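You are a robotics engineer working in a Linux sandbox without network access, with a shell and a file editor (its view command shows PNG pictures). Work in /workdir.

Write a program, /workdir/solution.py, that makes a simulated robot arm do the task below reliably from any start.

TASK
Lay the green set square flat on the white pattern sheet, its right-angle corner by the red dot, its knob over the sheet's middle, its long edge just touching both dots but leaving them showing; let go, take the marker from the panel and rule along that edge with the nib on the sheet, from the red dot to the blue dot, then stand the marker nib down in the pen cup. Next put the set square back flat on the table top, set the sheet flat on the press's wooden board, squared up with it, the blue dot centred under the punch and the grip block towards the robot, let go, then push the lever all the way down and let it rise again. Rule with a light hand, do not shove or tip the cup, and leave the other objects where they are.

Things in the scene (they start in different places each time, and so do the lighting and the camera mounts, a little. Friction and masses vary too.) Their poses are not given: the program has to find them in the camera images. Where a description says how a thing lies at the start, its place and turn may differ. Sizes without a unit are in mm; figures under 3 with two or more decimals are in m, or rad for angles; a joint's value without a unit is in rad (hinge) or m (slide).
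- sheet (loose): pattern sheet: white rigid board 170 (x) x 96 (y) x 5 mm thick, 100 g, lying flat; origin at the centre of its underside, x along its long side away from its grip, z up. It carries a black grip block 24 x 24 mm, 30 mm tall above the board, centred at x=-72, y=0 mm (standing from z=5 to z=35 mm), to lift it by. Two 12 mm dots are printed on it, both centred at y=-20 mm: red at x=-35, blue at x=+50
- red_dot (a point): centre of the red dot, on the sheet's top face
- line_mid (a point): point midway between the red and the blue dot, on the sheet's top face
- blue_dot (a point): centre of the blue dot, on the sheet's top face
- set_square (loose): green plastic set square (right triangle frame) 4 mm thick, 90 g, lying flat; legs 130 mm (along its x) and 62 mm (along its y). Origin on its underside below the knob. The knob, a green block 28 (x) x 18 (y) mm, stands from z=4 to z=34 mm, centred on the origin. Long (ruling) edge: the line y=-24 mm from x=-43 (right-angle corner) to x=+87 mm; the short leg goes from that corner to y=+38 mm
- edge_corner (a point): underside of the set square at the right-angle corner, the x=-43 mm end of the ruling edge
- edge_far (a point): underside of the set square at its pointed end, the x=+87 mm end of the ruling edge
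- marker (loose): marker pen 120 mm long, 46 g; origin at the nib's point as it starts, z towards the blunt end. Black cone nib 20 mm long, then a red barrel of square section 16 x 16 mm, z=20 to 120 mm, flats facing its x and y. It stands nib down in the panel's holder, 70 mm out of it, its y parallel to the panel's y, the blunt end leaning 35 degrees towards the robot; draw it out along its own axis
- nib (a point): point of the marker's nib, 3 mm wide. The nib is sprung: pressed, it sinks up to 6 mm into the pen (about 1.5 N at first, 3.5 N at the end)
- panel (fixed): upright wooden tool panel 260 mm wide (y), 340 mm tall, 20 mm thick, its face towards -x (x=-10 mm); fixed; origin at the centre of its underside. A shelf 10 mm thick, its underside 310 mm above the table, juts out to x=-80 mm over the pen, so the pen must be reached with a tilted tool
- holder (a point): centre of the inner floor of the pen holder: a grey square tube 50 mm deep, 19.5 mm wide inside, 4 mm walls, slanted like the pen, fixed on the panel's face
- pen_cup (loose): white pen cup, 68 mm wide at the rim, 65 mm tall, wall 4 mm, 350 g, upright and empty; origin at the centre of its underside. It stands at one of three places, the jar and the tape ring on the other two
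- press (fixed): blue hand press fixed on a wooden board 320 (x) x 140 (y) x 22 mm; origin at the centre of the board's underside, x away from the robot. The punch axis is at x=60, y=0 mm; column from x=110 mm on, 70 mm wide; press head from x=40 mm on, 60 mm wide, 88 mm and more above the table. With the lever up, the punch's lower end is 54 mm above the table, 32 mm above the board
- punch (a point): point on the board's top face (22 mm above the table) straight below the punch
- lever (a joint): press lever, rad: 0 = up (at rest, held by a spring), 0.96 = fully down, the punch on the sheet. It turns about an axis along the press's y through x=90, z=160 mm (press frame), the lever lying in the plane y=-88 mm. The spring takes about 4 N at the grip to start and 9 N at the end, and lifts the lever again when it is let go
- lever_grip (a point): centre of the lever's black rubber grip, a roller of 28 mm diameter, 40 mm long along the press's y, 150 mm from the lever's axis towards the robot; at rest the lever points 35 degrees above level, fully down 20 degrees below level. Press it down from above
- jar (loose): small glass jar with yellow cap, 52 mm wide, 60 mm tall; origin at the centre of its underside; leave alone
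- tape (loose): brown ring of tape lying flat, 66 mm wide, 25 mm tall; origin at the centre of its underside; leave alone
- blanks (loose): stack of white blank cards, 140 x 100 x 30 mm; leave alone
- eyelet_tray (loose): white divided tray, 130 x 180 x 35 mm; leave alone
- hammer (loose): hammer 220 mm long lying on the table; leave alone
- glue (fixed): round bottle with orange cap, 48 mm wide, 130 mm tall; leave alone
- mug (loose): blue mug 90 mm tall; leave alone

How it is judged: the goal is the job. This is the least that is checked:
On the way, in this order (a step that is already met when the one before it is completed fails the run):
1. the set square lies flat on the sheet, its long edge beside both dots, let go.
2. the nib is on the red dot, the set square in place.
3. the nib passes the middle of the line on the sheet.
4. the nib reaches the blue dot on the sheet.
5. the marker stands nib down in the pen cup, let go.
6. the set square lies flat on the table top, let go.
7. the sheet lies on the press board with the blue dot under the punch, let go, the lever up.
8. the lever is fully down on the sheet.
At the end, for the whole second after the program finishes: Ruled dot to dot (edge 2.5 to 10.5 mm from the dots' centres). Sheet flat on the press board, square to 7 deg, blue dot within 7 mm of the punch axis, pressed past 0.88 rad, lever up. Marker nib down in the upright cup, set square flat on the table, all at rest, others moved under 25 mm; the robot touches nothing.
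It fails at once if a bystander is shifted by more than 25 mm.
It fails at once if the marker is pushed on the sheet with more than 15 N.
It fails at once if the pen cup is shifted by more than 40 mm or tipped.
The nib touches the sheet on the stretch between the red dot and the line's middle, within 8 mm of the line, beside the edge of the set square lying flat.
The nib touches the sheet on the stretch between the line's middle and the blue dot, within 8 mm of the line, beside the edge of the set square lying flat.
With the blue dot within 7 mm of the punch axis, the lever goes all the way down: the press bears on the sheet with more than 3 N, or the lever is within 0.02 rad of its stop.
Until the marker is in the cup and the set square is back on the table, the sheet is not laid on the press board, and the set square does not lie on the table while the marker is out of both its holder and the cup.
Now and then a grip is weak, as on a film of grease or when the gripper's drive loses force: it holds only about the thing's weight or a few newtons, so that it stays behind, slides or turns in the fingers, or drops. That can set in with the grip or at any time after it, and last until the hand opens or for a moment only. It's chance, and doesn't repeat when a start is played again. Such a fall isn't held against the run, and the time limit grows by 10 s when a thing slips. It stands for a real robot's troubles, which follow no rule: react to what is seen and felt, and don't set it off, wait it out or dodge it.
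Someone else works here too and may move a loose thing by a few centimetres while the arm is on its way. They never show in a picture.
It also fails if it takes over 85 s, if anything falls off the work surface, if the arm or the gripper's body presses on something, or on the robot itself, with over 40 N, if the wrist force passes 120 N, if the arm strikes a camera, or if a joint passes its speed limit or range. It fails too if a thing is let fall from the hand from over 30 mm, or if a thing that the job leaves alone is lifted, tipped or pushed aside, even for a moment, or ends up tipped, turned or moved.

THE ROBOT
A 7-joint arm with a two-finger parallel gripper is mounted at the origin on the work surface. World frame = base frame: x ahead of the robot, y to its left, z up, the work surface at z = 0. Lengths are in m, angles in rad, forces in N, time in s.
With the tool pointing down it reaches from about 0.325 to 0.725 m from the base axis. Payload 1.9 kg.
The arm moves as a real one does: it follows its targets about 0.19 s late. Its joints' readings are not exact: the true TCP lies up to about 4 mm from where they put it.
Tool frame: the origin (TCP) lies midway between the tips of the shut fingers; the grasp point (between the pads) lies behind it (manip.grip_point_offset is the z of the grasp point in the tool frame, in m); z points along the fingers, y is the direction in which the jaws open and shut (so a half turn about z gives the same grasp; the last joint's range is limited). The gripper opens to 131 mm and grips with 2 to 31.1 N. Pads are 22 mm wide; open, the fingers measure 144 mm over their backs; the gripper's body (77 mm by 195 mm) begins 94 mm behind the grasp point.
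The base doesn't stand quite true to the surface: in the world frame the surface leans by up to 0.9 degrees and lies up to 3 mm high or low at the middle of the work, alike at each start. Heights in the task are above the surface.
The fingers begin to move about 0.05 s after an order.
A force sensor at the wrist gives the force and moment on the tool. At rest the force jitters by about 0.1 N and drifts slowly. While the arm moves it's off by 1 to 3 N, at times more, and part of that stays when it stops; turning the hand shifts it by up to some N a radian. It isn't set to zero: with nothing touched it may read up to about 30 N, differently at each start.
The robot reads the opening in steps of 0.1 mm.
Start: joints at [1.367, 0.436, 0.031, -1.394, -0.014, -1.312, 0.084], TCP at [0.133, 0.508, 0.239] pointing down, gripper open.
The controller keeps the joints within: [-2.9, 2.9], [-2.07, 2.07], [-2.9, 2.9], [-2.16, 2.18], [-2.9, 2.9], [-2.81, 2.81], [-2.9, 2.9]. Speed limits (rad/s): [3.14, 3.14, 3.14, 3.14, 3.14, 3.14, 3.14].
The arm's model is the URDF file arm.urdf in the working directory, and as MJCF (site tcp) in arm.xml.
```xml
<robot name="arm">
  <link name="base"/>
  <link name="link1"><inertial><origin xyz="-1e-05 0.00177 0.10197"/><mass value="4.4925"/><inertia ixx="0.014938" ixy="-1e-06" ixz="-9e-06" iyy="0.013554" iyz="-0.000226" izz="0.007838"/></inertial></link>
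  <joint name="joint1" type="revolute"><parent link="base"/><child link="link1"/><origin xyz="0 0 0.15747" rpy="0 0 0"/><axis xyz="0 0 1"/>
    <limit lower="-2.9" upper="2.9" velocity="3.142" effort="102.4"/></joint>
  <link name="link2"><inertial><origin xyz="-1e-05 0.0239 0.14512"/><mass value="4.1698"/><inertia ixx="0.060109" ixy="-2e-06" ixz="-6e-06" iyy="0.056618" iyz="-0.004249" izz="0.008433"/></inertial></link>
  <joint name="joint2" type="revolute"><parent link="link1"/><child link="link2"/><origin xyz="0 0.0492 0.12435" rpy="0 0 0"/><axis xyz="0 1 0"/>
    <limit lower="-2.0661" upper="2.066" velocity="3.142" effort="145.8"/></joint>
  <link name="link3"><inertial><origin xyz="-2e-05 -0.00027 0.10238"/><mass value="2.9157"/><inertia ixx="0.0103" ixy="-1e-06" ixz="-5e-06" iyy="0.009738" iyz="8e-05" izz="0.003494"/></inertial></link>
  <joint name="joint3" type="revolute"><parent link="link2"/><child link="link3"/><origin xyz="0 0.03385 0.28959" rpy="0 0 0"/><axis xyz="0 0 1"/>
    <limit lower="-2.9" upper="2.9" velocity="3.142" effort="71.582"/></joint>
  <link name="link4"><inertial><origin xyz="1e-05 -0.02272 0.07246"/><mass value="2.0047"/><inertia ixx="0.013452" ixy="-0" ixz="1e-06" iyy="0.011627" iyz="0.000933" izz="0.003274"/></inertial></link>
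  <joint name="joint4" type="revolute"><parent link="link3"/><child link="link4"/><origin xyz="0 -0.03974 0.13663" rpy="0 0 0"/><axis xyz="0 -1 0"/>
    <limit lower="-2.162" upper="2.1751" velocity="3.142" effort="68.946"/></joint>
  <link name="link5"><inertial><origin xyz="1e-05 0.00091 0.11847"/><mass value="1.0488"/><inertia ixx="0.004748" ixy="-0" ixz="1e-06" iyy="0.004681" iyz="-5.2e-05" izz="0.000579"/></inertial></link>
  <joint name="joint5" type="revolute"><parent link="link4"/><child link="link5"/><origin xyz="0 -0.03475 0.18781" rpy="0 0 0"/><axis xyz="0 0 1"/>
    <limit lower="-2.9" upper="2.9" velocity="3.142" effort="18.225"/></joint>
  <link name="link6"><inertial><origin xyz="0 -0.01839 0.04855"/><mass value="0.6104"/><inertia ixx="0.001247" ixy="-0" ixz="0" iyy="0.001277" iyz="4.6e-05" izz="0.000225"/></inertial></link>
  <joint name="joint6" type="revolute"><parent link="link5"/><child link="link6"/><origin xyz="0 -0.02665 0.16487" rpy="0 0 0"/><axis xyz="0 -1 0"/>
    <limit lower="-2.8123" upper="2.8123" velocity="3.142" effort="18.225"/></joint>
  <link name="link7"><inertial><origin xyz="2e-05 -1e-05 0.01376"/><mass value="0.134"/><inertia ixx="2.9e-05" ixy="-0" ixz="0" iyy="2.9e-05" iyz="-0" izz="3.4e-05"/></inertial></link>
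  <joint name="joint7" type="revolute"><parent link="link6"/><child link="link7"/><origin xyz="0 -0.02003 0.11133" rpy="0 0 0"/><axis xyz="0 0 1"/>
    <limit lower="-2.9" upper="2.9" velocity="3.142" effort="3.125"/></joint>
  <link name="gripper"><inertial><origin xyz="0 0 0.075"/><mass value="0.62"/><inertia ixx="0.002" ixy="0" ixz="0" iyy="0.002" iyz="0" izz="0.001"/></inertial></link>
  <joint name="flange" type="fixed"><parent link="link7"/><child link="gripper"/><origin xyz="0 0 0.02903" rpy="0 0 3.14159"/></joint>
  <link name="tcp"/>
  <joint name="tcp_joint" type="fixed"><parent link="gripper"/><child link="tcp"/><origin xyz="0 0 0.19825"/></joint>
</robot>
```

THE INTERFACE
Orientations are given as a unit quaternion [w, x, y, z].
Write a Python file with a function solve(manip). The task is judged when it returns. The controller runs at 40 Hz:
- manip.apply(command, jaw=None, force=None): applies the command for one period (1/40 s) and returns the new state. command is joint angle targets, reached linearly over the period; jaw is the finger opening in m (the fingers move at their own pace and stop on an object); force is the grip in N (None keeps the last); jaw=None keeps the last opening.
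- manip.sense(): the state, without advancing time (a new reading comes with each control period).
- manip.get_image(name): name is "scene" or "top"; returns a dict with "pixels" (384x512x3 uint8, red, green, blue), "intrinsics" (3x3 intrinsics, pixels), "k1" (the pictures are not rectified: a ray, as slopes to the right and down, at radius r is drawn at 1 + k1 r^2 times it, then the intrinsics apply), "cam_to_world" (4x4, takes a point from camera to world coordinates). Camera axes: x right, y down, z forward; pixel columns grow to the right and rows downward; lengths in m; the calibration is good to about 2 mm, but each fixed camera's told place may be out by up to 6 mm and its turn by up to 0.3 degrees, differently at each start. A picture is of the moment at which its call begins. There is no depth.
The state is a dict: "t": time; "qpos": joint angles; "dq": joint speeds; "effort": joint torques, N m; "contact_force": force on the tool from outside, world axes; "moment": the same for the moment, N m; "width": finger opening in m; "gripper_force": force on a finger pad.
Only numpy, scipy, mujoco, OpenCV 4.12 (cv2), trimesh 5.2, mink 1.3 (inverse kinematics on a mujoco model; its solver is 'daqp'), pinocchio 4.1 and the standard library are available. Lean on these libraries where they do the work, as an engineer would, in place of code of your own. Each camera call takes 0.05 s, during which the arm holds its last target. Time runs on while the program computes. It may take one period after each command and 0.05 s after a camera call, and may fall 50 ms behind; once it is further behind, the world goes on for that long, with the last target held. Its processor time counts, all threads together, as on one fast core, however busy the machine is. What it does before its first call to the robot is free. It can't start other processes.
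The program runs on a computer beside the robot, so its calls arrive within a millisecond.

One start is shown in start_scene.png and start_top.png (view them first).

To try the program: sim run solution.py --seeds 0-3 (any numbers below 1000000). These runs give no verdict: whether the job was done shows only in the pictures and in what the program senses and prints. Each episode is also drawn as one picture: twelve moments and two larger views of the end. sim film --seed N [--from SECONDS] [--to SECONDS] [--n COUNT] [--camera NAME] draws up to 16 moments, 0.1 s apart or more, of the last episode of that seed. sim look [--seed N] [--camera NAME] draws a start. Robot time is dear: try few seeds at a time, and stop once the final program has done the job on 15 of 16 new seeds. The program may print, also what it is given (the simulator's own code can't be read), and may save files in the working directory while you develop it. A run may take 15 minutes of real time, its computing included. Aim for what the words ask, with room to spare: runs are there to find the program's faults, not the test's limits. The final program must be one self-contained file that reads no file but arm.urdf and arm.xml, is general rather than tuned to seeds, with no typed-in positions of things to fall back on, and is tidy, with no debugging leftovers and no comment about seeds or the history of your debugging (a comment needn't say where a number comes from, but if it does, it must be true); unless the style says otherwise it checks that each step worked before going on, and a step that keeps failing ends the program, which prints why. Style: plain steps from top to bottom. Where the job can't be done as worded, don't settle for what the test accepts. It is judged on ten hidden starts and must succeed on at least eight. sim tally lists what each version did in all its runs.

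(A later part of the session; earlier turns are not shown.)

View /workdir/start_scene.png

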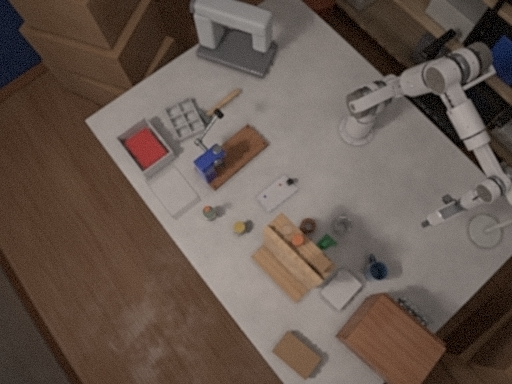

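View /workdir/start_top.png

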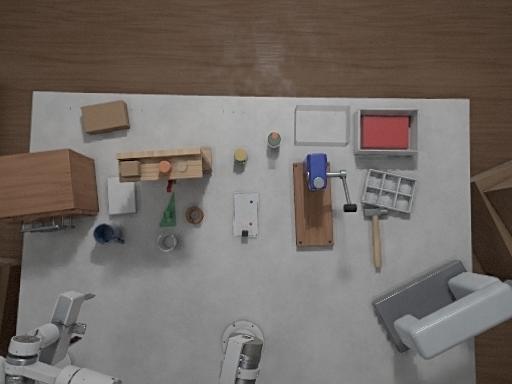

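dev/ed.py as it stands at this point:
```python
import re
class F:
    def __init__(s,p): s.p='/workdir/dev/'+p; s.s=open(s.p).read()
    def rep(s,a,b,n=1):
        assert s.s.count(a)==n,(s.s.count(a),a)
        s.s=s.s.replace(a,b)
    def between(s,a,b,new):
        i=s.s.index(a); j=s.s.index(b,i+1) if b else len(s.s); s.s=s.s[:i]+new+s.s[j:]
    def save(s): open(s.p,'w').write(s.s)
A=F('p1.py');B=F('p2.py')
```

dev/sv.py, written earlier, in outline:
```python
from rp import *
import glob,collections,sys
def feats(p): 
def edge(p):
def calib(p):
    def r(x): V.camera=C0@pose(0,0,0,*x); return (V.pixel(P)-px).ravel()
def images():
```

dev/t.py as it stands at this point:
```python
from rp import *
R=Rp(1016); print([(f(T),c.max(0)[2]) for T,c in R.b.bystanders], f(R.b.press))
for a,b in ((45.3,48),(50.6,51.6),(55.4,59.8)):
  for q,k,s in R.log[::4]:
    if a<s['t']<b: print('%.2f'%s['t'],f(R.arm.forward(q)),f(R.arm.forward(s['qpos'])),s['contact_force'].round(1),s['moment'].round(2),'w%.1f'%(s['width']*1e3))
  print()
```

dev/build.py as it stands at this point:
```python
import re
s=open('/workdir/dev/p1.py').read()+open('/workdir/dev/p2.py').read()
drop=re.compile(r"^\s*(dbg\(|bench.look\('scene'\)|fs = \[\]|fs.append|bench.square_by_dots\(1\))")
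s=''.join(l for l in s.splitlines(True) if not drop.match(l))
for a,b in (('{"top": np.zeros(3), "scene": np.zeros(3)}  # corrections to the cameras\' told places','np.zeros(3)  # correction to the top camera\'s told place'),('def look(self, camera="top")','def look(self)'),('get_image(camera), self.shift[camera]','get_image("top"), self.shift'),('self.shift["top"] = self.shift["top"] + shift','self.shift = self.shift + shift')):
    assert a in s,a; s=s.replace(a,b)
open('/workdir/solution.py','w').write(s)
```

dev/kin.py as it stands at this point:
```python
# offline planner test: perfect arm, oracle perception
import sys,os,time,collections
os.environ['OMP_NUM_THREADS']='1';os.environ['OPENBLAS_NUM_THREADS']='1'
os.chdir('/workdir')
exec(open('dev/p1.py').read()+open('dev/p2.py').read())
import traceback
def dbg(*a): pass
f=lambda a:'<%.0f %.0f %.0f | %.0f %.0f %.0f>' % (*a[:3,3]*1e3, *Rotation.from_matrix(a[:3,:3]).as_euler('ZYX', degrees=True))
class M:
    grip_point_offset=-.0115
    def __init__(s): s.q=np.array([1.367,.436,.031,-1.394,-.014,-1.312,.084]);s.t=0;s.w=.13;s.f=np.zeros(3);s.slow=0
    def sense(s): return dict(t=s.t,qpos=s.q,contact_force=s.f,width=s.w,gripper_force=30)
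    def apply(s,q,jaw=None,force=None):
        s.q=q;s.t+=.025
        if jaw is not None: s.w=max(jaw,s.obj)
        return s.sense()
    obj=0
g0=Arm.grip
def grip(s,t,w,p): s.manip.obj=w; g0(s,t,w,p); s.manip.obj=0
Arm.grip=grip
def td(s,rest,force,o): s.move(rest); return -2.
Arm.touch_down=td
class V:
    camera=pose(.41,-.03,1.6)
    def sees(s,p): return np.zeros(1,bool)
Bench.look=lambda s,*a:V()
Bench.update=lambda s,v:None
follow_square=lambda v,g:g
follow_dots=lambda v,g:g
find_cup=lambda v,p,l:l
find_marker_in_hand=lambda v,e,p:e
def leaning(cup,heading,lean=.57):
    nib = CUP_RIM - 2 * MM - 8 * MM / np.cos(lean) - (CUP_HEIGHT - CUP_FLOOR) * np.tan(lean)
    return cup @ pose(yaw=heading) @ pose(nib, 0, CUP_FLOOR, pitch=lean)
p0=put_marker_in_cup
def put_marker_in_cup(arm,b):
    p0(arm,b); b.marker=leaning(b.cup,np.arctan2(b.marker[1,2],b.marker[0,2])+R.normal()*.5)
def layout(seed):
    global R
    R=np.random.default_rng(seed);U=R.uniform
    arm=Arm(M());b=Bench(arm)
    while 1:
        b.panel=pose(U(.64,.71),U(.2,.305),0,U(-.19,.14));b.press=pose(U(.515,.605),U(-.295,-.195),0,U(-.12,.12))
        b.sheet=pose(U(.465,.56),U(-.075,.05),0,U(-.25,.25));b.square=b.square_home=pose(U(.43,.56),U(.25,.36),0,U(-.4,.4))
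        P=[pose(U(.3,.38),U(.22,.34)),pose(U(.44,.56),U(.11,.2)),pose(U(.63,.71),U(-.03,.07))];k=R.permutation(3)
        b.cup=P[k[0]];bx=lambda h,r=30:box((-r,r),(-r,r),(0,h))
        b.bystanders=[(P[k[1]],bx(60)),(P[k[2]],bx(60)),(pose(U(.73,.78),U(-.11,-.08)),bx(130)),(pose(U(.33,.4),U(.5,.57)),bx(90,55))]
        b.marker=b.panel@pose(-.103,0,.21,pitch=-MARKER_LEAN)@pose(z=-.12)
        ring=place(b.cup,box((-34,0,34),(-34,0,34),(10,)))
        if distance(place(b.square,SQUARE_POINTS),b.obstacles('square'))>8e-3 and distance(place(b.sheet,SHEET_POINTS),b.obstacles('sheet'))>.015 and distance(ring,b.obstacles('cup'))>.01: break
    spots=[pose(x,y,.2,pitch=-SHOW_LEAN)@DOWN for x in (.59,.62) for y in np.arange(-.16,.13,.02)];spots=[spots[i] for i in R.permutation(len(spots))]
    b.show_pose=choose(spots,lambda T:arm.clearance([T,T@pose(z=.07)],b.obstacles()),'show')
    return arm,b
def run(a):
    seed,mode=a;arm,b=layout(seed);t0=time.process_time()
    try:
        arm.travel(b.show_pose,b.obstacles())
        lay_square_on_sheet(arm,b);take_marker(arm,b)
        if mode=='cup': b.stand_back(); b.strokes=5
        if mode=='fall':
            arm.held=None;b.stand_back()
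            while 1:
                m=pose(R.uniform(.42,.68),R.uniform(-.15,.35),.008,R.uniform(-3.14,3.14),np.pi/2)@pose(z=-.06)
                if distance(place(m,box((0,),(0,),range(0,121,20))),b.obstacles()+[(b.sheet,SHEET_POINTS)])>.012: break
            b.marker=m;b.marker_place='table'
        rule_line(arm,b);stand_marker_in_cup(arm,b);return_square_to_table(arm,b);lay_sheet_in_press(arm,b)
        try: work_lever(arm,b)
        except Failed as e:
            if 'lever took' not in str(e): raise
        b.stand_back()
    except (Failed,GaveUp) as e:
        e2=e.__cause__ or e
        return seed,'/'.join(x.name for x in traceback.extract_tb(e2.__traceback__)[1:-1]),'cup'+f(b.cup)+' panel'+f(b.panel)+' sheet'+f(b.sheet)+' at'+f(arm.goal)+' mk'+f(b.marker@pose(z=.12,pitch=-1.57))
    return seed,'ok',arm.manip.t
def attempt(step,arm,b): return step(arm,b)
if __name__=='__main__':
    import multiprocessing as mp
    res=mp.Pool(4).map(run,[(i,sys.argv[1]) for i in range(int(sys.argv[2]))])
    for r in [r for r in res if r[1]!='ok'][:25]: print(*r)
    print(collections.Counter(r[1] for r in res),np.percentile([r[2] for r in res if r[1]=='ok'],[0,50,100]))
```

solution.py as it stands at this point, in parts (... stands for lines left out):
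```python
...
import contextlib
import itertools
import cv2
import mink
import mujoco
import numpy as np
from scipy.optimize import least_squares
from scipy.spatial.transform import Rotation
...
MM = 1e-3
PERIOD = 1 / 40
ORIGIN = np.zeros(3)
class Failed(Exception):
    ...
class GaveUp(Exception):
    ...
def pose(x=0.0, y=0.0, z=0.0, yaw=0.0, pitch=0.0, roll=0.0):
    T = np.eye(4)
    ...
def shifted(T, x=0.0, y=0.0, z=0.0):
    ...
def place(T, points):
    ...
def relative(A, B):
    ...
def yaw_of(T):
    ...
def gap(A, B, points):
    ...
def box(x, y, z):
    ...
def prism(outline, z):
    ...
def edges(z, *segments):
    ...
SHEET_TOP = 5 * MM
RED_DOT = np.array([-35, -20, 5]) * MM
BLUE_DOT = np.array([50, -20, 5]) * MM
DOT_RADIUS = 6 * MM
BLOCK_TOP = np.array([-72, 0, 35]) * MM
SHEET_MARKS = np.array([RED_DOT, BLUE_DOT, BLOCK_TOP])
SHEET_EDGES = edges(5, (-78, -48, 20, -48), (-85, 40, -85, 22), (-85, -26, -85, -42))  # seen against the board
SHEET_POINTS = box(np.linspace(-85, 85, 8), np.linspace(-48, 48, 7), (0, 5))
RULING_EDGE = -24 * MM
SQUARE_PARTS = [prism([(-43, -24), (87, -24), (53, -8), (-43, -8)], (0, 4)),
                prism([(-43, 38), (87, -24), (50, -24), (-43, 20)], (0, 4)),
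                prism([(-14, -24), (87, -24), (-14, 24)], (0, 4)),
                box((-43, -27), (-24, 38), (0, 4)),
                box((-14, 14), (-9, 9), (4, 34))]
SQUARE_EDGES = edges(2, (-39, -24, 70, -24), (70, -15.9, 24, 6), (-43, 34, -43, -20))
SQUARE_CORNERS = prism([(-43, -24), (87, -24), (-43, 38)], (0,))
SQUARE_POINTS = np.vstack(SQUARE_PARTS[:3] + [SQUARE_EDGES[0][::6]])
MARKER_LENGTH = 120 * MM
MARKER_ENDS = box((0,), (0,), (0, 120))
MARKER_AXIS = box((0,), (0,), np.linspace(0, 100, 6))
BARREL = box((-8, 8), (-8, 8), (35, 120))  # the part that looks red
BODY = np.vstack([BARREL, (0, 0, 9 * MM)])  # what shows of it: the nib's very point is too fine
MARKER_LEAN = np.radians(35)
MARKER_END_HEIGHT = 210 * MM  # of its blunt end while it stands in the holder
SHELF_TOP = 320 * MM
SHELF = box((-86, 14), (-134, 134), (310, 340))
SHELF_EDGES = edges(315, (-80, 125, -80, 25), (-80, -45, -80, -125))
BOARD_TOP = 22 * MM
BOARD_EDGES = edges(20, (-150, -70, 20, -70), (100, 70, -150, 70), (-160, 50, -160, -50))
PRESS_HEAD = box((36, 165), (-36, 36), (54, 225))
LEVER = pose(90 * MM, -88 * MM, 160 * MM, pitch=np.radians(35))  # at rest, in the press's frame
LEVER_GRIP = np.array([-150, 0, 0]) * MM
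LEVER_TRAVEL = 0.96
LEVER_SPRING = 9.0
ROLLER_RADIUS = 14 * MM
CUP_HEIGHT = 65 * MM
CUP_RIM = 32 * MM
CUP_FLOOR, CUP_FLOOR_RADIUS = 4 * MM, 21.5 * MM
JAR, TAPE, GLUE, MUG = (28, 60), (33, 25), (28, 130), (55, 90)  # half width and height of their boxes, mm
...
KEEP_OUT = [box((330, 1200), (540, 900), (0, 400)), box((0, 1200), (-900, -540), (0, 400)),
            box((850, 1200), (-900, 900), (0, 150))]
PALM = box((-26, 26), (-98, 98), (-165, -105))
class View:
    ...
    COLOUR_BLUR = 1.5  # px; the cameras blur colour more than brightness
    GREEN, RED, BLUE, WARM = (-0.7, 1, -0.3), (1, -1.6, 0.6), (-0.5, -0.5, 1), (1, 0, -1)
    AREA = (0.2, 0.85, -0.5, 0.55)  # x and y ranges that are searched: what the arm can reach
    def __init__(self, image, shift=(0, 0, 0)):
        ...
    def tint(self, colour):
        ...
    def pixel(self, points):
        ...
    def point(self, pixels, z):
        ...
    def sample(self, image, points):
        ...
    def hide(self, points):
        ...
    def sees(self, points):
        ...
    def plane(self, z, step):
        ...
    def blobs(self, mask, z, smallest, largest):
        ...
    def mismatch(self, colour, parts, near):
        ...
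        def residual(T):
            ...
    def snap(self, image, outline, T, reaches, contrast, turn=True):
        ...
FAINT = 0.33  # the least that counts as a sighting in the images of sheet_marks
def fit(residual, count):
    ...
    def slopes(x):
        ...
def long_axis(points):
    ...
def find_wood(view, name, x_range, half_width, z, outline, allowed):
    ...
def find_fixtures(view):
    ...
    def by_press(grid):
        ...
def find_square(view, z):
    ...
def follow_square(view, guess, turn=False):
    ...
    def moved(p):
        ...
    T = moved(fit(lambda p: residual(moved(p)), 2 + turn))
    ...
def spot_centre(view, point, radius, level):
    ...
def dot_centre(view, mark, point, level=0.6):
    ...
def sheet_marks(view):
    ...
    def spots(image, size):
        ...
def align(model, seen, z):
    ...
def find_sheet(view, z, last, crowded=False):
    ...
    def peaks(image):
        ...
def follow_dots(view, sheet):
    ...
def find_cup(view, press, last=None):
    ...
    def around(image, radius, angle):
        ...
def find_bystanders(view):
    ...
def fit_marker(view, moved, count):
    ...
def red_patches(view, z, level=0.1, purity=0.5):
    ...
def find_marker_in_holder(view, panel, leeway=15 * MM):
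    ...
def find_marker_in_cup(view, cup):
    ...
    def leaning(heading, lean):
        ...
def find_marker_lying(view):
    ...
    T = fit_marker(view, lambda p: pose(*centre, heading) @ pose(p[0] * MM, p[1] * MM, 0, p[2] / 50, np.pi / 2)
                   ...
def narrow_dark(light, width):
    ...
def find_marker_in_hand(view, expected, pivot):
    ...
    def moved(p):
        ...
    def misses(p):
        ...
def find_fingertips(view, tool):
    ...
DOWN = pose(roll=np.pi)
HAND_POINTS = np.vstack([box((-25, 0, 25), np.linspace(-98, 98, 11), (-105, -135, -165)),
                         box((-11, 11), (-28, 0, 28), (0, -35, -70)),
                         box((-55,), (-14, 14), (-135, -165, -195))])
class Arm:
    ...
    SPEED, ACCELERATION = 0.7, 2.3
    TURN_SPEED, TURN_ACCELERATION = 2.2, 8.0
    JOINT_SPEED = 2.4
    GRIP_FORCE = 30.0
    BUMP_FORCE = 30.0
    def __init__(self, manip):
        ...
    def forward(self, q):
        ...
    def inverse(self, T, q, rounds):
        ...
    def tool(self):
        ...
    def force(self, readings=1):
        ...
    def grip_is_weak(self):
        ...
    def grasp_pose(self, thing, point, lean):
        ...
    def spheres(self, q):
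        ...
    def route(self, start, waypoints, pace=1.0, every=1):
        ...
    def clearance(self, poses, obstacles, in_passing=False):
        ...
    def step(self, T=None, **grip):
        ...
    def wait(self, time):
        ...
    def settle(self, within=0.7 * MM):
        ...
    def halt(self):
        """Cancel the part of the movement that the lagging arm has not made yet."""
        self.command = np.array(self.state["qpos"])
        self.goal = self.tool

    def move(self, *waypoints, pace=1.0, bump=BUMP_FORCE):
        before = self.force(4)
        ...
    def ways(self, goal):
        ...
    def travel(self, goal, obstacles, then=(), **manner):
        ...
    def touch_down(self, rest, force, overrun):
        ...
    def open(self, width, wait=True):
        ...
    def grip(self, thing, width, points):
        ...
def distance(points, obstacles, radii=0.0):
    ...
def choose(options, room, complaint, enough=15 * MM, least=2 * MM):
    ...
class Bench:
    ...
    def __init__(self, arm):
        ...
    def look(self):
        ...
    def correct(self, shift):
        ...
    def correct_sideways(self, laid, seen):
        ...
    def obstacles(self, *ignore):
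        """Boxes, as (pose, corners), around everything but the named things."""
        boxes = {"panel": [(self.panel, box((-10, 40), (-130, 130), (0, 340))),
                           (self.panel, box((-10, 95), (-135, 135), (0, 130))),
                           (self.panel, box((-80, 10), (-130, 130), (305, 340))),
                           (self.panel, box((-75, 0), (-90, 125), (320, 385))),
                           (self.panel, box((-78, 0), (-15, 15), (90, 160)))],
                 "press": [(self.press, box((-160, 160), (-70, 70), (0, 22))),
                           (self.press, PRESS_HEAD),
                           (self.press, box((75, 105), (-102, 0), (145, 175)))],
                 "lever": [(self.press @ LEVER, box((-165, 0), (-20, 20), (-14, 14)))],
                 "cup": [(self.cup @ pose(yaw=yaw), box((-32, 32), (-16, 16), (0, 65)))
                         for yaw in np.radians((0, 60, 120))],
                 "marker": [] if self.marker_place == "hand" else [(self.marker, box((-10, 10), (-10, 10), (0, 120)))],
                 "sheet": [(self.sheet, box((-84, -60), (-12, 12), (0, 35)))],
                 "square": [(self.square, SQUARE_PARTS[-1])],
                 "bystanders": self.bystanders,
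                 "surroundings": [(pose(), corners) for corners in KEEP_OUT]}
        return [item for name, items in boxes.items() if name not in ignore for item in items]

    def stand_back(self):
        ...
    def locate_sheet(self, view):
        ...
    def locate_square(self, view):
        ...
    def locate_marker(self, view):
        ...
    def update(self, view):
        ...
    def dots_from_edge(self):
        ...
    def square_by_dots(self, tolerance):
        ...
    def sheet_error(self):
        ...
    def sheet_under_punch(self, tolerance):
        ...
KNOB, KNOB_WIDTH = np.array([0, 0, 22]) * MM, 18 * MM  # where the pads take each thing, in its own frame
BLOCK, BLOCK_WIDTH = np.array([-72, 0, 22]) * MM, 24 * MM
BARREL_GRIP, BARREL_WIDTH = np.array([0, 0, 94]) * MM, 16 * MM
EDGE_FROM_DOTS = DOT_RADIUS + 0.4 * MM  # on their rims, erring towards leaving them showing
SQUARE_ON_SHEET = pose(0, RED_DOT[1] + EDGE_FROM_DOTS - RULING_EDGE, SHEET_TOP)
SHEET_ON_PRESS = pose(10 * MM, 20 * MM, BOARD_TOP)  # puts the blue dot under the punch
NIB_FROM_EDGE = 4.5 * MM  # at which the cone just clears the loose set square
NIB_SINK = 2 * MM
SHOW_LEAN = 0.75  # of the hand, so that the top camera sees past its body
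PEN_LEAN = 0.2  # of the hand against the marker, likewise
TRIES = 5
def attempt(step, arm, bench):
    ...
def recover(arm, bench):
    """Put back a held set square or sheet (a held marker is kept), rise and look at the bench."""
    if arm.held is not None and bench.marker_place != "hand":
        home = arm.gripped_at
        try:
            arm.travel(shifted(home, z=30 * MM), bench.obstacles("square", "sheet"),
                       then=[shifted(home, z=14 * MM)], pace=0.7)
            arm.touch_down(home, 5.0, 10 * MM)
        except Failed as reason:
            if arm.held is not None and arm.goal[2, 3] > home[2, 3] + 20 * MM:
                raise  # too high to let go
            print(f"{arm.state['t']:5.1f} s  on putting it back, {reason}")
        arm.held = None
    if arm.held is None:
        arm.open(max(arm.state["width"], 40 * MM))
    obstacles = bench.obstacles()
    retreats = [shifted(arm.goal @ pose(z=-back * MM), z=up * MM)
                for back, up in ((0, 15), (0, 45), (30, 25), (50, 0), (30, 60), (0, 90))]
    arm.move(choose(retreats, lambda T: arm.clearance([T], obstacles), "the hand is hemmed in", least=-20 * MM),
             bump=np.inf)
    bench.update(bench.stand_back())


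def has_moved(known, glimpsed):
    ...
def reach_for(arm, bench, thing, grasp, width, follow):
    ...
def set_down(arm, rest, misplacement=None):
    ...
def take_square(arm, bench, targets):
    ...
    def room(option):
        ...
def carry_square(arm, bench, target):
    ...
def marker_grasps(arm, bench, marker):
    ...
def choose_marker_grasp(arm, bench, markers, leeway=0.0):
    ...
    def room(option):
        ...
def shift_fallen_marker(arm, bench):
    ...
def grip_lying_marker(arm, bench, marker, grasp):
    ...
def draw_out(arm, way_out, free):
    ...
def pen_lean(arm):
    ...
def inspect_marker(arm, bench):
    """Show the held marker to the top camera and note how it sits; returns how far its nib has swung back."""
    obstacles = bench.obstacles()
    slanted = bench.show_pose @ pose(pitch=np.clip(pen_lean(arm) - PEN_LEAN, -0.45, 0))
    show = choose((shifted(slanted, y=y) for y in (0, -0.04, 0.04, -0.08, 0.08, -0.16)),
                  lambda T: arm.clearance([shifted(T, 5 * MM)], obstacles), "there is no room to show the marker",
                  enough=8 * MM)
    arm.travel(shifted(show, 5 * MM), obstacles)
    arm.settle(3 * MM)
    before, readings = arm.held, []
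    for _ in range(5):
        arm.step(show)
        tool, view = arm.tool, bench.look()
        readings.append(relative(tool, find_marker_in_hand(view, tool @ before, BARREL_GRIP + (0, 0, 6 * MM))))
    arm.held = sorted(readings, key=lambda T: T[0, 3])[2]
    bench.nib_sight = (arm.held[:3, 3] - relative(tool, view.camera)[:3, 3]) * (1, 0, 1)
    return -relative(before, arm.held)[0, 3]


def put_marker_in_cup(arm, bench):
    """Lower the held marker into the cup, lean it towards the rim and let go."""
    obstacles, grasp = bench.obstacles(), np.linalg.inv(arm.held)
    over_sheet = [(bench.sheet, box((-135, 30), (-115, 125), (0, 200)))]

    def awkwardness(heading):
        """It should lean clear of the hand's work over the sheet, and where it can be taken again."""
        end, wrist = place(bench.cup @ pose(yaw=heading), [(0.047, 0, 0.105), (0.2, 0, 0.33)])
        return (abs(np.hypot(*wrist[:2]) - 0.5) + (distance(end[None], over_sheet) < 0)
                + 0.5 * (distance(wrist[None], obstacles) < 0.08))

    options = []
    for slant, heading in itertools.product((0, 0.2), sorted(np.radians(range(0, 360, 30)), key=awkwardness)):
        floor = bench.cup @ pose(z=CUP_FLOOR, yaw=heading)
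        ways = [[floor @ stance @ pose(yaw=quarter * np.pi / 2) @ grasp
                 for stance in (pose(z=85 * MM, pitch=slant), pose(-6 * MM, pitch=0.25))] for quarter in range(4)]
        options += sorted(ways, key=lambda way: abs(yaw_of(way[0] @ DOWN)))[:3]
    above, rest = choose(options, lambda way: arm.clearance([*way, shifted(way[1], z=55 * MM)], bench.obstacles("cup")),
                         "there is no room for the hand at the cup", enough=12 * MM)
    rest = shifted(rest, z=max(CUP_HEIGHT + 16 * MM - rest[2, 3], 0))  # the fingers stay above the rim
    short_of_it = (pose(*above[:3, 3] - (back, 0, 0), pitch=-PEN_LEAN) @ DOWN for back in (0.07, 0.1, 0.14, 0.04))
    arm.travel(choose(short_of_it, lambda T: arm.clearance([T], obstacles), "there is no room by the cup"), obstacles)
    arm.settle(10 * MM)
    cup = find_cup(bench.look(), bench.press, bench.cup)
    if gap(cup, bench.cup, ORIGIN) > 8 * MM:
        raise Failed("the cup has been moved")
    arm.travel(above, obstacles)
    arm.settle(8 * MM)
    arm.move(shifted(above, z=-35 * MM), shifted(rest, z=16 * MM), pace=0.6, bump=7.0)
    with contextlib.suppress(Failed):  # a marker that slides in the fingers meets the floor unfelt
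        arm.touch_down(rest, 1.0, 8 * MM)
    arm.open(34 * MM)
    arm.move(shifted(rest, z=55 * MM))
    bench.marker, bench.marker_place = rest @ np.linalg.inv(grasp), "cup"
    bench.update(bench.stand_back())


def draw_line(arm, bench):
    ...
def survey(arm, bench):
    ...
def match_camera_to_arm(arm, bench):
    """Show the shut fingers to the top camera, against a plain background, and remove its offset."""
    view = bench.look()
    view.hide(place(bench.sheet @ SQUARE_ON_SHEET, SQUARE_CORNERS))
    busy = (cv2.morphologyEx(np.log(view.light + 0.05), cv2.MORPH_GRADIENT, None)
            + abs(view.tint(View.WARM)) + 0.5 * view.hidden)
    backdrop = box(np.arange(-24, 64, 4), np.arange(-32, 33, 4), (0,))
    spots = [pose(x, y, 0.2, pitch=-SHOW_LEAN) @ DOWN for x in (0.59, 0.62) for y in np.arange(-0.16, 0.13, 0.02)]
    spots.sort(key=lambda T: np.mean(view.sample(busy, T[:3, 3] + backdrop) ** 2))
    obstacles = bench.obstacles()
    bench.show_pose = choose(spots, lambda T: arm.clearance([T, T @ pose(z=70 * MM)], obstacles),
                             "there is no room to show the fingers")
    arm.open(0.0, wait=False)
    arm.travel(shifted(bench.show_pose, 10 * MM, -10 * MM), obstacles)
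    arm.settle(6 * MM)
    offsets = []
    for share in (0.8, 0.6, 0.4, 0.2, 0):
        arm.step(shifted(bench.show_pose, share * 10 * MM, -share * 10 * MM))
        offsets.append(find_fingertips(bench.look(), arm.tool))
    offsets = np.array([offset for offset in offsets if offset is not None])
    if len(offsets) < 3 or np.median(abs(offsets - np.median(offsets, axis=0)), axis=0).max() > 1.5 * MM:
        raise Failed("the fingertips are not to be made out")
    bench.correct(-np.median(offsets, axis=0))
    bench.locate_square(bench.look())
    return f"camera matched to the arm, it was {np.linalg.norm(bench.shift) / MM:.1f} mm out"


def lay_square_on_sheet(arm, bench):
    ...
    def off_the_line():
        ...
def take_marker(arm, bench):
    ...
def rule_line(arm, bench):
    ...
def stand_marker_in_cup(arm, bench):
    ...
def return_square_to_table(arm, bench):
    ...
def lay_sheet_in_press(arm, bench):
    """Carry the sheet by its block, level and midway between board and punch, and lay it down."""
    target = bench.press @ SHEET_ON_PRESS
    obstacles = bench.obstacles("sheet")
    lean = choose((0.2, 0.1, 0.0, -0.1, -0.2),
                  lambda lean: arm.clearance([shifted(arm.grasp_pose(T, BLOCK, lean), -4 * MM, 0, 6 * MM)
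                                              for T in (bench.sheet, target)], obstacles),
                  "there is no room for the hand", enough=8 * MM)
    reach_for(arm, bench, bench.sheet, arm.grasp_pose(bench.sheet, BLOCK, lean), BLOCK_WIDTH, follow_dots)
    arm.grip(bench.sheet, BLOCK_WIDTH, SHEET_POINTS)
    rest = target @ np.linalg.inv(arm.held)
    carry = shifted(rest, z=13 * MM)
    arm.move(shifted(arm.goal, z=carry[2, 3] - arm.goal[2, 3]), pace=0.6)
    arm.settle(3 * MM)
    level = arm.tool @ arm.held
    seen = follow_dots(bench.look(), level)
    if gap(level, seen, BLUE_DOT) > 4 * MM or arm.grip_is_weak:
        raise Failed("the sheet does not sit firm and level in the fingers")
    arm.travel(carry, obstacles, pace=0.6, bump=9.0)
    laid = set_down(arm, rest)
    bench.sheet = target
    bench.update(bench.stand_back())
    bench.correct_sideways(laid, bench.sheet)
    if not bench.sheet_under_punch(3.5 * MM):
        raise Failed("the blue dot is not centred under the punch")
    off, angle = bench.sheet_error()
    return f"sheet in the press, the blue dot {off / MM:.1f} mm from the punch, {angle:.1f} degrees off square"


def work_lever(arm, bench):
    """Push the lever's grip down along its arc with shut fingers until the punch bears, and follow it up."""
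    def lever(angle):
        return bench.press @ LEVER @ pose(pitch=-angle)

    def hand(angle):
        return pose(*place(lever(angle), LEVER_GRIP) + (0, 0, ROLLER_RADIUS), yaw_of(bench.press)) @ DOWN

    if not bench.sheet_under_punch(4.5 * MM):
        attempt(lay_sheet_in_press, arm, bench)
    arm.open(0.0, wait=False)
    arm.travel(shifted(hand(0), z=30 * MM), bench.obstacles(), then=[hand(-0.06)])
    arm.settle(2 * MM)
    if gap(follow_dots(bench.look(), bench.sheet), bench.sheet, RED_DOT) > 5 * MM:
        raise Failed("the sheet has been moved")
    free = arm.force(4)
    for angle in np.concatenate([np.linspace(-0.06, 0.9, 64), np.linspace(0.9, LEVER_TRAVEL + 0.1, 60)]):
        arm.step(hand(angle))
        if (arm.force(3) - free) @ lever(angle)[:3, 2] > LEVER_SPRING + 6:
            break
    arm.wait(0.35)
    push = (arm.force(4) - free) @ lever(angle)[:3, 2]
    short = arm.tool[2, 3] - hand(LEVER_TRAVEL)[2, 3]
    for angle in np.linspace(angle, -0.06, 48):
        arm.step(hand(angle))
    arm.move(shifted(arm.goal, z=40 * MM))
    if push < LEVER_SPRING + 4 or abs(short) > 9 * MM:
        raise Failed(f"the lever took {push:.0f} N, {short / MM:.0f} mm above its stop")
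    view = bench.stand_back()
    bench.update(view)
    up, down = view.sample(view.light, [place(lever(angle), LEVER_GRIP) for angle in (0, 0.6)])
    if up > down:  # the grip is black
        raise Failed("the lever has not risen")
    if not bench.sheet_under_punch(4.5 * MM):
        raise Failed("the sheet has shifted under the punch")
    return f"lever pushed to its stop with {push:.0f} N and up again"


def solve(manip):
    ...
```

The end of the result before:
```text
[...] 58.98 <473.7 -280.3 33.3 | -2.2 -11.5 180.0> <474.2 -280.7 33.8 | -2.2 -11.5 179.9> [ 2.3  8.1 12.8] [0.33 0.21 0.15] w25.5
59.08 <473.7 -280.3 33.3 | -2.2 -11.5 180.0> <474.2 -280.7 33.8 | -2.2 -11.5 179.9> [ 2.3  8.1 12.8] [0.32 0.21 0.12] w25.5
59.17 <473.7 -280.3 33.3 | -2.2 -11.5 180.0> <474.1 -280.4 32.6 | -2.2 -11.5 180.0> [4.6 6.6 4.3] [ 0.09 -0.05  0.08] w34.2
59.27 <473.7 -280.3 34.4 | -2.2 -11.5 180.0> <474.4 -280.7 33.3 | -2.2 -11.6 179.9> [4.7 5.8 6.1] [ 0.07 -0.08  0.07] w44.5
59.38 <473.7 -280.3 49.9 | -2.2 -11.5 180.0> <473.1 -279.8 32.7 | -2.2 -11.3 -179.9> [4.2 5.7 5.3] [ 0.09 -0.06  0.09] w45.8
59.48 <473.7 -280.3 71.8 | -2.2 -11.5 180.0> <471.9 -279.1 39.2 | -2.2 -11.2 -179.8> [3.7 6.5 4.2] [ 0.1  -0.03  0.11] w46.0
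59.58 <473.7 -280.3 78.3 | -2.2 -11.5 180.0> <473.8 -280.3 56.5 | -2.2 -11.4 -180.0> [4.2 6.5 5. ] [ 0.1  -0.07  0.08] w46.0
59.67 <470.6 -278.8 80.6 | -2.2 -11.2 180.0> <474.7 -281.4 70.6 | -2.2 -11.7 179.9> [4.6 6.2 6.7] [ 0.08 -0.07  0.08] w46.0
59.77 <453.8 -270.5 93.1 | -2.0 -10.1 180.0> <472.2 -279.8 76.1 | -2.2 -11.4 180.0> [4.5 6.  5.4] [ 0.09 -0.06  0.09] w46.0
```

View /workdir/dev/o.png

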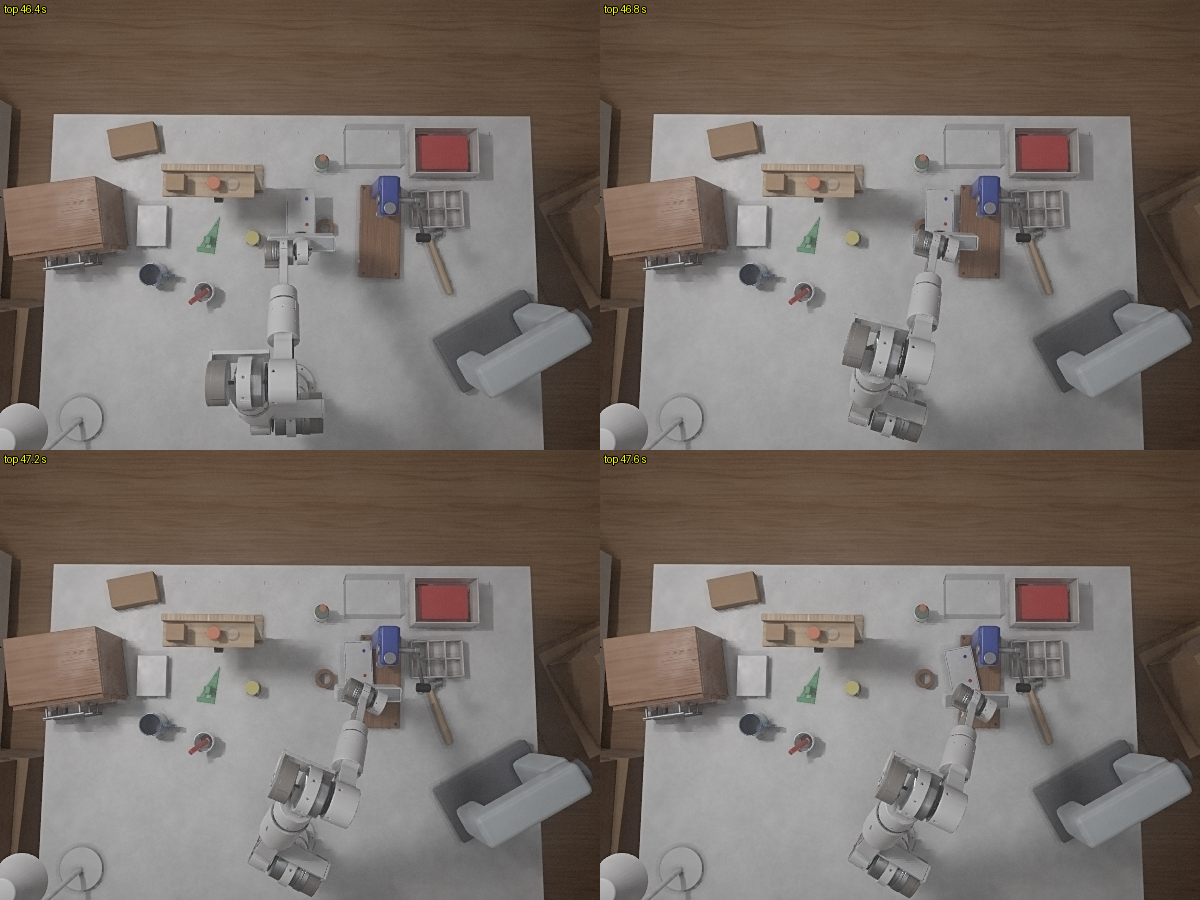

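```bash
cd /workdir/dev; export OMP_NUM_THREADS=1 OPENBLAS_NUM_THREADS=1; python3 - <<'E'
from ed import *
B.rep('''                           (self.press, PRESS_HEAD),
''','''                           (self.press, PRESS_HEAD),
                           (self.press, box((110, 165), (-36, 36), (0, 60))),
''')
B.rep('''        self.goal = self.tool

''','''        self.goal = self.tool
        self.step()

''')
B.rep('''    arm.travel(carry, obstacles, pace=0.6, bump=9.0)
''','''    in_front = choose((shifted(carry, *-back * MM * bench.press[:3, 0]) for back in (75, 40, 10)),
                      lambda T: arm.clearance([T], obstacles), "there is no room in front of the press", enough=5 * MM)
    arm.travel(in_front, obstacles, then=[carry], pace=0.6, bump=9.0)
''')
B.rep('''"""Carry the sheet by its block, level and midway between board and punch, and lay it down."""''','''"""Carry the sheet level by its block, in from the front between board and punch, and lay it down."""''')
B.save()
E
python3 - <<'E'
from sv import *
o={}
for s,im in images().items():
    b,r=run(im)
    if r!='ok': print(s,r); continue
    o[s]={k:getattr(b,k) for k in 'panel press sheet square square_home cup marker marker_home bystanders'.split()}
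pickle.dump(o,open('dev/layouts.pkl','wb'))
E
python3 - <<'E'
s=open('kin.py').read()
i=s.index('    while 1:\n        b.panel'); j=s.index('    spots=[pose(x,y,.2')
s=s[:i]+'    b.__dict__.update(LAY[seed])\n'+s[j:]
s=s.replace('def layout(seed)','import pickle;LAY=pickle.load(open("dev/layouts.pkl","rb"))\ndef layout(seed)').replace('for i in range(int(sys.argv[2]))','for i in list(LAY)[:int(sys.argv[2])]')
s=s.replace("    def sees(s,p): return np.zeros(1,bool)","    def sees(s,p): return np.zeros(1,bool)\n    light=0\n    def sample(s,*a): return 0,1")
open('kin2.py','w').write(s)
E
time python3 kin2.py nominal 199; python3 kin2.py cup 60 | cut -c1-200
```

```text
1004 stand_marker_in_cup/put_marker_in_cup/put_marker_in_cup cup<722 78 0 | 0 0 0> panel<660 295 0 | 0 0 0> sheet<542 30 0 | -6 0 0> at<590 40 200 | 0 -43 180> mk<558 295 210 | -180 -55 -180>
1034 work_lever cup<670 18 0 | 0 0 0> panel<713 210 0 | -6 0 0> sheet<613 -270 22 | 5 0 0> at<310 -200 200 | 0 0 180> mk<655 -26 105 | -109 -57 0>
1086 work_lever cup<684 46 0 | 0 0 0> panel<691 319 0 | 1 0 0> sheet<605 -273 22 | 6 0 0> at<310 -200 200 | 0 0 180> mk<640 32 105 | -162 -57 0>
1089 work_lever cup<322 318 0 | 0 0 0> panel<689 253 0 | -7 0 0> sheet<608 -276 22 | 6 0 0> at<310 -200 200 | 0 0 180> mk<316 364 105 | 97 -57 0>
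1125 work_lever cup<366 260 -0 | 0 0 0> panel<671 223 -0 | -3 0 0> sheet<614 -268 22 | 4 0 0> at<310 -200 200 | 0 0 180> mk<355 305 105 | 103 -57 -0>
Counter({'ok': 194, 'work_lever': 4, 'stand_marker_in_cup/put_marker_in_cup/put_marker_in_cup': 1}) [35.675  38.5125 42.85  ]
1004 rule_line/put_marker_in_cup/put_marker_in_cup cup<722 78 0 | 0 0 0> panel<660 295 0 | 0 0 0> sheet<542 30 0 | -6 0 0> at<590 40 200 | 0 -43 180> mk<558 295 210 | -180 -55 -180>
1008 rule_line/attempt/take_marker/choose_marker_grasp cup<694 2 -0 | 0 0 0> panel<653 199 -0 | -7 0 0> sheet<479 -26 -0 | 8 0 0> at<310 4 200 | 0 0 180> mk<650 16 105 | 162 -57 0>
1012 rule_line/attempt/take_marker/choose_marker_grasp cup<540 142 -0 | 0 0 0> panel<683 271 -0 | -12 0 0> sheet<534 -60 -0 | 10 0 0> at<310 80 200 | 0 0 180> mk<552 187 105 | 75 -57 0>
1020 rule_line/attempt/take_marker/choose_marker_grasp cup<566 144 -0 | 0 0 0> panel<707 228 -0 | 1 0 0> sheet<528 -28 -0 | 3 0 0> at<310 80 200 | 0 0 180> mk<571 190 105 | 84 -57 0>
1031 rule_line/attempt/take_marker/choose_marker_grasp cup<544 124 -0 | 0 0 0> panel<676 291 -0 | -8 0 0> sheet<558 -32 -0 | -12 0 0> at<310 80 200 | 0 0 180> mk<549 170 105 | 84 -57 0>
1034 work_lever cup<670 18 0 | 0 0 0> panel<713 210 0 | -6 0 0> sheet<613 -270 22 | 5 0 0> at<310 -200 200 | 0 0 180> mk<673 -28 105 | -86 -57 -0>
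1035 rule_line/attempt/take_marker/choose_marker_grasp cup<634 70 0 | 0 0 0> panel<670 303 0 | 1 0 0> sheet<494 -53 0 | -13 0 0> at<310 79 200 | 0 0 180> mk<617 113 105 | 112 -57 -0>
1042 rule_line/draw_line cup<398 354 0 | 0 0 0> panel<713 215 0 | -11 0 0> sheet<538 92 0 | 11 0 0> at<590 40 200 | 0 -17 180> mk<380 397 105 | 112 -57 0>
Counter({'ok': 52, 'rule_line/attempt/take_marker/choose_marker_grasp': 5, 'rule_line/put_marker_in_cup/put_marker_in_cup': 1, 'work_lever': 1, 'rule_line/draw_line': 1}) [45.125  48.0125 53.65  ]

real	0m42.289s
user	2m35.624s
sys	0m0.276s
```

```bash
cd /workdir/dev; cat > t.py <<'E'
from kin2 import *
import kin2
for s in (1034,1086,1089,1125):
    arm,b=layout(s); arm.travel(pose(.31,-.2,.2)@DOWN,b.obstacles())
    for lean in (0,.05,.1,.15):
        H=lambda a:pose(*place(b.press@LEVER@pose(pitch=-a),LEVER_GRIP)+(0,0,ROLLER_RADIUS),yaw_of(b.press),-lean)@DOWN
        print(s,lean,[(round(arm.clearance([T],b.obstacles('lever'))*1e3),arm.inverse(T,arm.command,14)[3].round(2)) for T in (shifted(H(-.06),z=.04),shifted(H(0),z=.03),H(-.06),H(.3),H(.6),H(1))])
arm,b=layout(1004); arm.travel(b.show_pose,b.obstacles()); take_marker(arm,b); inspect_marker(arm,b)
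c=kin2.choose
def ch(o,room,msg,**k):
    o=list(o); print(msg,sorted([round(room(x)*1e3) for x in o])[-8:]); return c(o,room,msg,**k)
kin2.choose=ch
try: p0(arm,b)
except Failed as e: print(e)
E
python3 t.py
```

```text
1034 0 [(-1000, np.float64(-0.37)), (-1000, np.float64(-0.37)), (59, np.float64(-0.37)), (56, np.float64(-0.7)), (56, np.float64(-0.84)), (57, np.float64(-0.89))]
1034 0.05 [(-1000, np.float64(-0.37)), (58, np.float64(-0.4)), (58, np.float64(-0.48)), (56, np.float64(-0.79)), (55, np.float64(-0.92)), (56, np.float64(-0.97))]
1034 0.1 [(59, np.float64(-0.41)), (57, np.float64(-0.54)), (58, np.float64(-0.6)), (55, np.float64(-0.87)), (54, np.float64(-0.99)), (55, np.float64(-1.04))]
1034 0.15 [(58, np.float64(-0.55)), (57, np.float64(-0.65)), (57, np.float64(-0.71)), (54, np.float64(-0.95)), (53, np.float64(-1.06)), (54, np.float64(-1.11))]
1086 0 [(-1000, np.float64(-0.37)), (-1000, np.float64(-0.37)), (55, np.float64(-0.37)), (52, np.float64(-0.72)), (51, np.float64(-0.86)), (53, np.float64(-0.91))]
1086 0.05 [(56, np.float64(-0.37)), (54, np.float64(-0.43)), (54, np.float64(-0.5)), (51, np.float64(-0.8)), (51, np.float64(-0.93)), (52, np.float64(-0.98))]
1086 0.1 [(55, np.float64(-0.44)), (53, np.float64(-0.56)), (54, np.float64(-0.62)), (50, np.float64(-0.88)), (50, np.float64(-1.0)), (51, np.float64(-1.05))]
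1086 0.15 [(54, np.float64(-0.57)), (53, np.float64(-0.67)), (53, np.float64(-0.72)), (50, np.float64(-0.96)), (49, np.float64(-1.07)), (50, np.float64(-1.12))]
1089 0 [(-1000, np.float64(-0.37)), (-1000, np.float64(-0.37)), (53, np.float64(-0.37)), (50, np.float64(-0.7)), (50, np.float64(-0.84)), (51, np.float64(-0.9))]
1089 0.05 [(-1000, np.float64(-0.37)), (52, np.float64(-0.41)), (52, np.float64(-0.49)), (50, np.float64(-0.79)), (49, np.float64(-0.92)), (50, np.float64(-0.97))]
1089 0.1 [(53, np.float64(-0.42)), (51, np.float64(-0.55)), (52, np.float64(-0.61)), (49, np.float64(-0.87)), (48, np.float64(-0.99)), (49, np.float64(-1.04))]
1089 0.15 [(52, np.float64(-0.55)), (51, np.float64(-0.66)), (51, np.float64(-0.71)), (48, np.float64(-0.95)), (47, np.float64(-1.06)), (48, np.float64(-1.11))]
1125 0 [(-1000, np.float64(-0.37)), (-1000, np.float64(-0.37)), (61, np.float64(-0.37)), (60, np.float64(-0.72)), (59, np.float64(-0.86)), (60, np.float64(-0.91))]
1125 0.05 [(-1000, np.float64(-0.37)), (61, np.float64(-0.43)), (61, np.float64(-0.5)), (59, np.float64(-0.81)), (58, np.float64(-0.94)), (59, np.float64(-0.99))]
1125 0.1 [(61, np.float64(-0.44)), (60, np.float64(-0.57)), (60, np.float64(-0.62)), (58, np.float64(-0.89)), (58, np.float64(-1.01)), (59, np.float64(-1.06))]
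1125 0.15 [(61, np.float64(-0.57)), (60, np.float64(-0.68)), (60, np.float64(-0.73)), (58, np.float64(-0.96)), (57, np.float64(-1.08)), (58, np.float64(-1.13))]
there is no room for the hand at the cup [35, 35, 42, 48, 48, 65, 69, 69]
there is no room by the cup [-13, -12, -7, 1]
there is no room by the cup
```

```bash
cd /workdir/dev; export OMP_NUM_THREADS=1 OPENBLAS_NUM_THREADS=1; python3 - <<'E'
from ed import *
B.rep('''    short_of_it = (pose(*above[:3, 3] - (back, 0, 0), pitch=-PEN_LEAN) @ DOWN for back in (0.07, 0.1, 0.14, 0.04))
''','''    short_of_it = (pose(*above[:3, 3] - (back, aside, 0), pitch=-PEN_LEAN) @ DOWN
                   for aside in (0, 0.04, -0.04) for back in (0.07, 0.1, 0.14, 0.04))
''')
B.rep('''    def hand(angle):
        return pose(*place(lever(angle), LEVER_GRIP) + (0, 0, ROLLER_RADIUS), yaw_of(bench.press)) @ DOWN

''','''    def hand(angle, lean):
        return pose(*place(lever(angle), LEVER_GRIP), yaw_of(bench.press), -lean) @ pose(z=ROLLER_RADIUS) @ DOWN

''')
B.rep('''    arm.open(0.0, wait=False)
    arm.travel(shifted(hand(0), z=30 * MM), bench.obstacles(), then=[hand(-0.06)])
''','''    obstacles = bench.obstacles()
    lean = choose((0, 0.06, 0.12, 0.2), lambda lean: arm.clearance([shifted(hand(0, lean), z=45 * MM)], obstacles),
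                  "the lever is out of reach")
    above = shifted(hand(0, lean), z=35 * MM)
    arm.open(0.0, wait=False)
    arm.travel(above, obstacles, then=[hand(-0.06, lean)])
''')
B.rep('arm.step(hand(angle))','arm.step(hand(angle, lean))',2)
B.rep('hand(LEVER_TRAVEL)','hand(LEVER_TRAVEL, lean)')
B.rep('    arm.move(shifted(arm.goal, z=40 * MM))\n','    arm.move(above)\n')
B.save()
E
python3 kin2.py nominal 199 | cut -c1-200; python3 build.py; cd ..; python3 -m py_compile solution.py; grep -n -i "dbg\|seed\|scene" solution.py; awk 'length>120' solution.py; md5sum solution.py; sim run solution.py --seeds 1016,1034
```

```text
Counter({'ok': 199}) [35.625 38.425 42.775]
b2dbe9aa86de8e700fa5bf915e5896a1  solution.py
seed 1016: ran (58.27 s, 0.07 s of it while the program computed)
  peaks (forces smoothed over 0.04 s; joint_speed as a share of its limit): {'wrist_N': 22.77, 'joint_speed': 0.67}; upsets: ['set_square was moved 24 mm at 4.6 s']
  printed:
      0.0 s  found everything
      3.2 s  camera matched to the arm, it was 11.0 mm out
      5.1 s  lay_square_on_sheet failed: it has been moved
     13.8 s  set square laid, its edge 6.5 and 6.5 mm from the dots
     17.8 s  marker in hand
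     27.6 s  line ruled with 1.7 to 2.9 N on the nib
     34.4 s  marker in the cup, the edge now 6.8 and 6.3 mm from the dots
     41.8 s  set square back on the table
     50.1 s  sheet in the press, the blue dot 2.8 mm from the punch, 1.0 degrees off square
     56.9 s  lever pushed to its stop with 22 N and up again
    Done.
seed 1034: ran (57.88 s, 0.1 s of it while the program computed)
  peaks (forces smoothed over 0.04 s; joint_speed as a share of its limit): {'wrist_N': 21.71, 'joint_speed': 0.68}; upsets: ['set_square was moved 23 mm at 4.4 s']
  printed:
      0.0 s  found everything
      3.1 s  camera matched to the arm, it was 3.0 mm out
      5.1 s  lay_square_on_sheet failed: it has been moved
     14.7 s  set square laid, its edge 6.6 and 7.1 mm from the dots
     18.7 s  marker in hand
     28.2 s  line ruled with 1.9 to 2.8 N on the nib
     34.2 s  marker in the cup, the edge now 6.6 and 7.1 mm from the dots
     41.5 s  set square back on the table
     49.2 s  sheet in the press, the blue dot 0.6 mm from the punch, 0.3 degrees off square
     56.5 s  lever pushed to its stop with 21 N and up again
    Done.
seed 1016 drawn, picture: /workdir/pics/film_70_1016.png
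seed 1034 drawn, picture: /workdir/pics/film_70_1034.png
2 run
```

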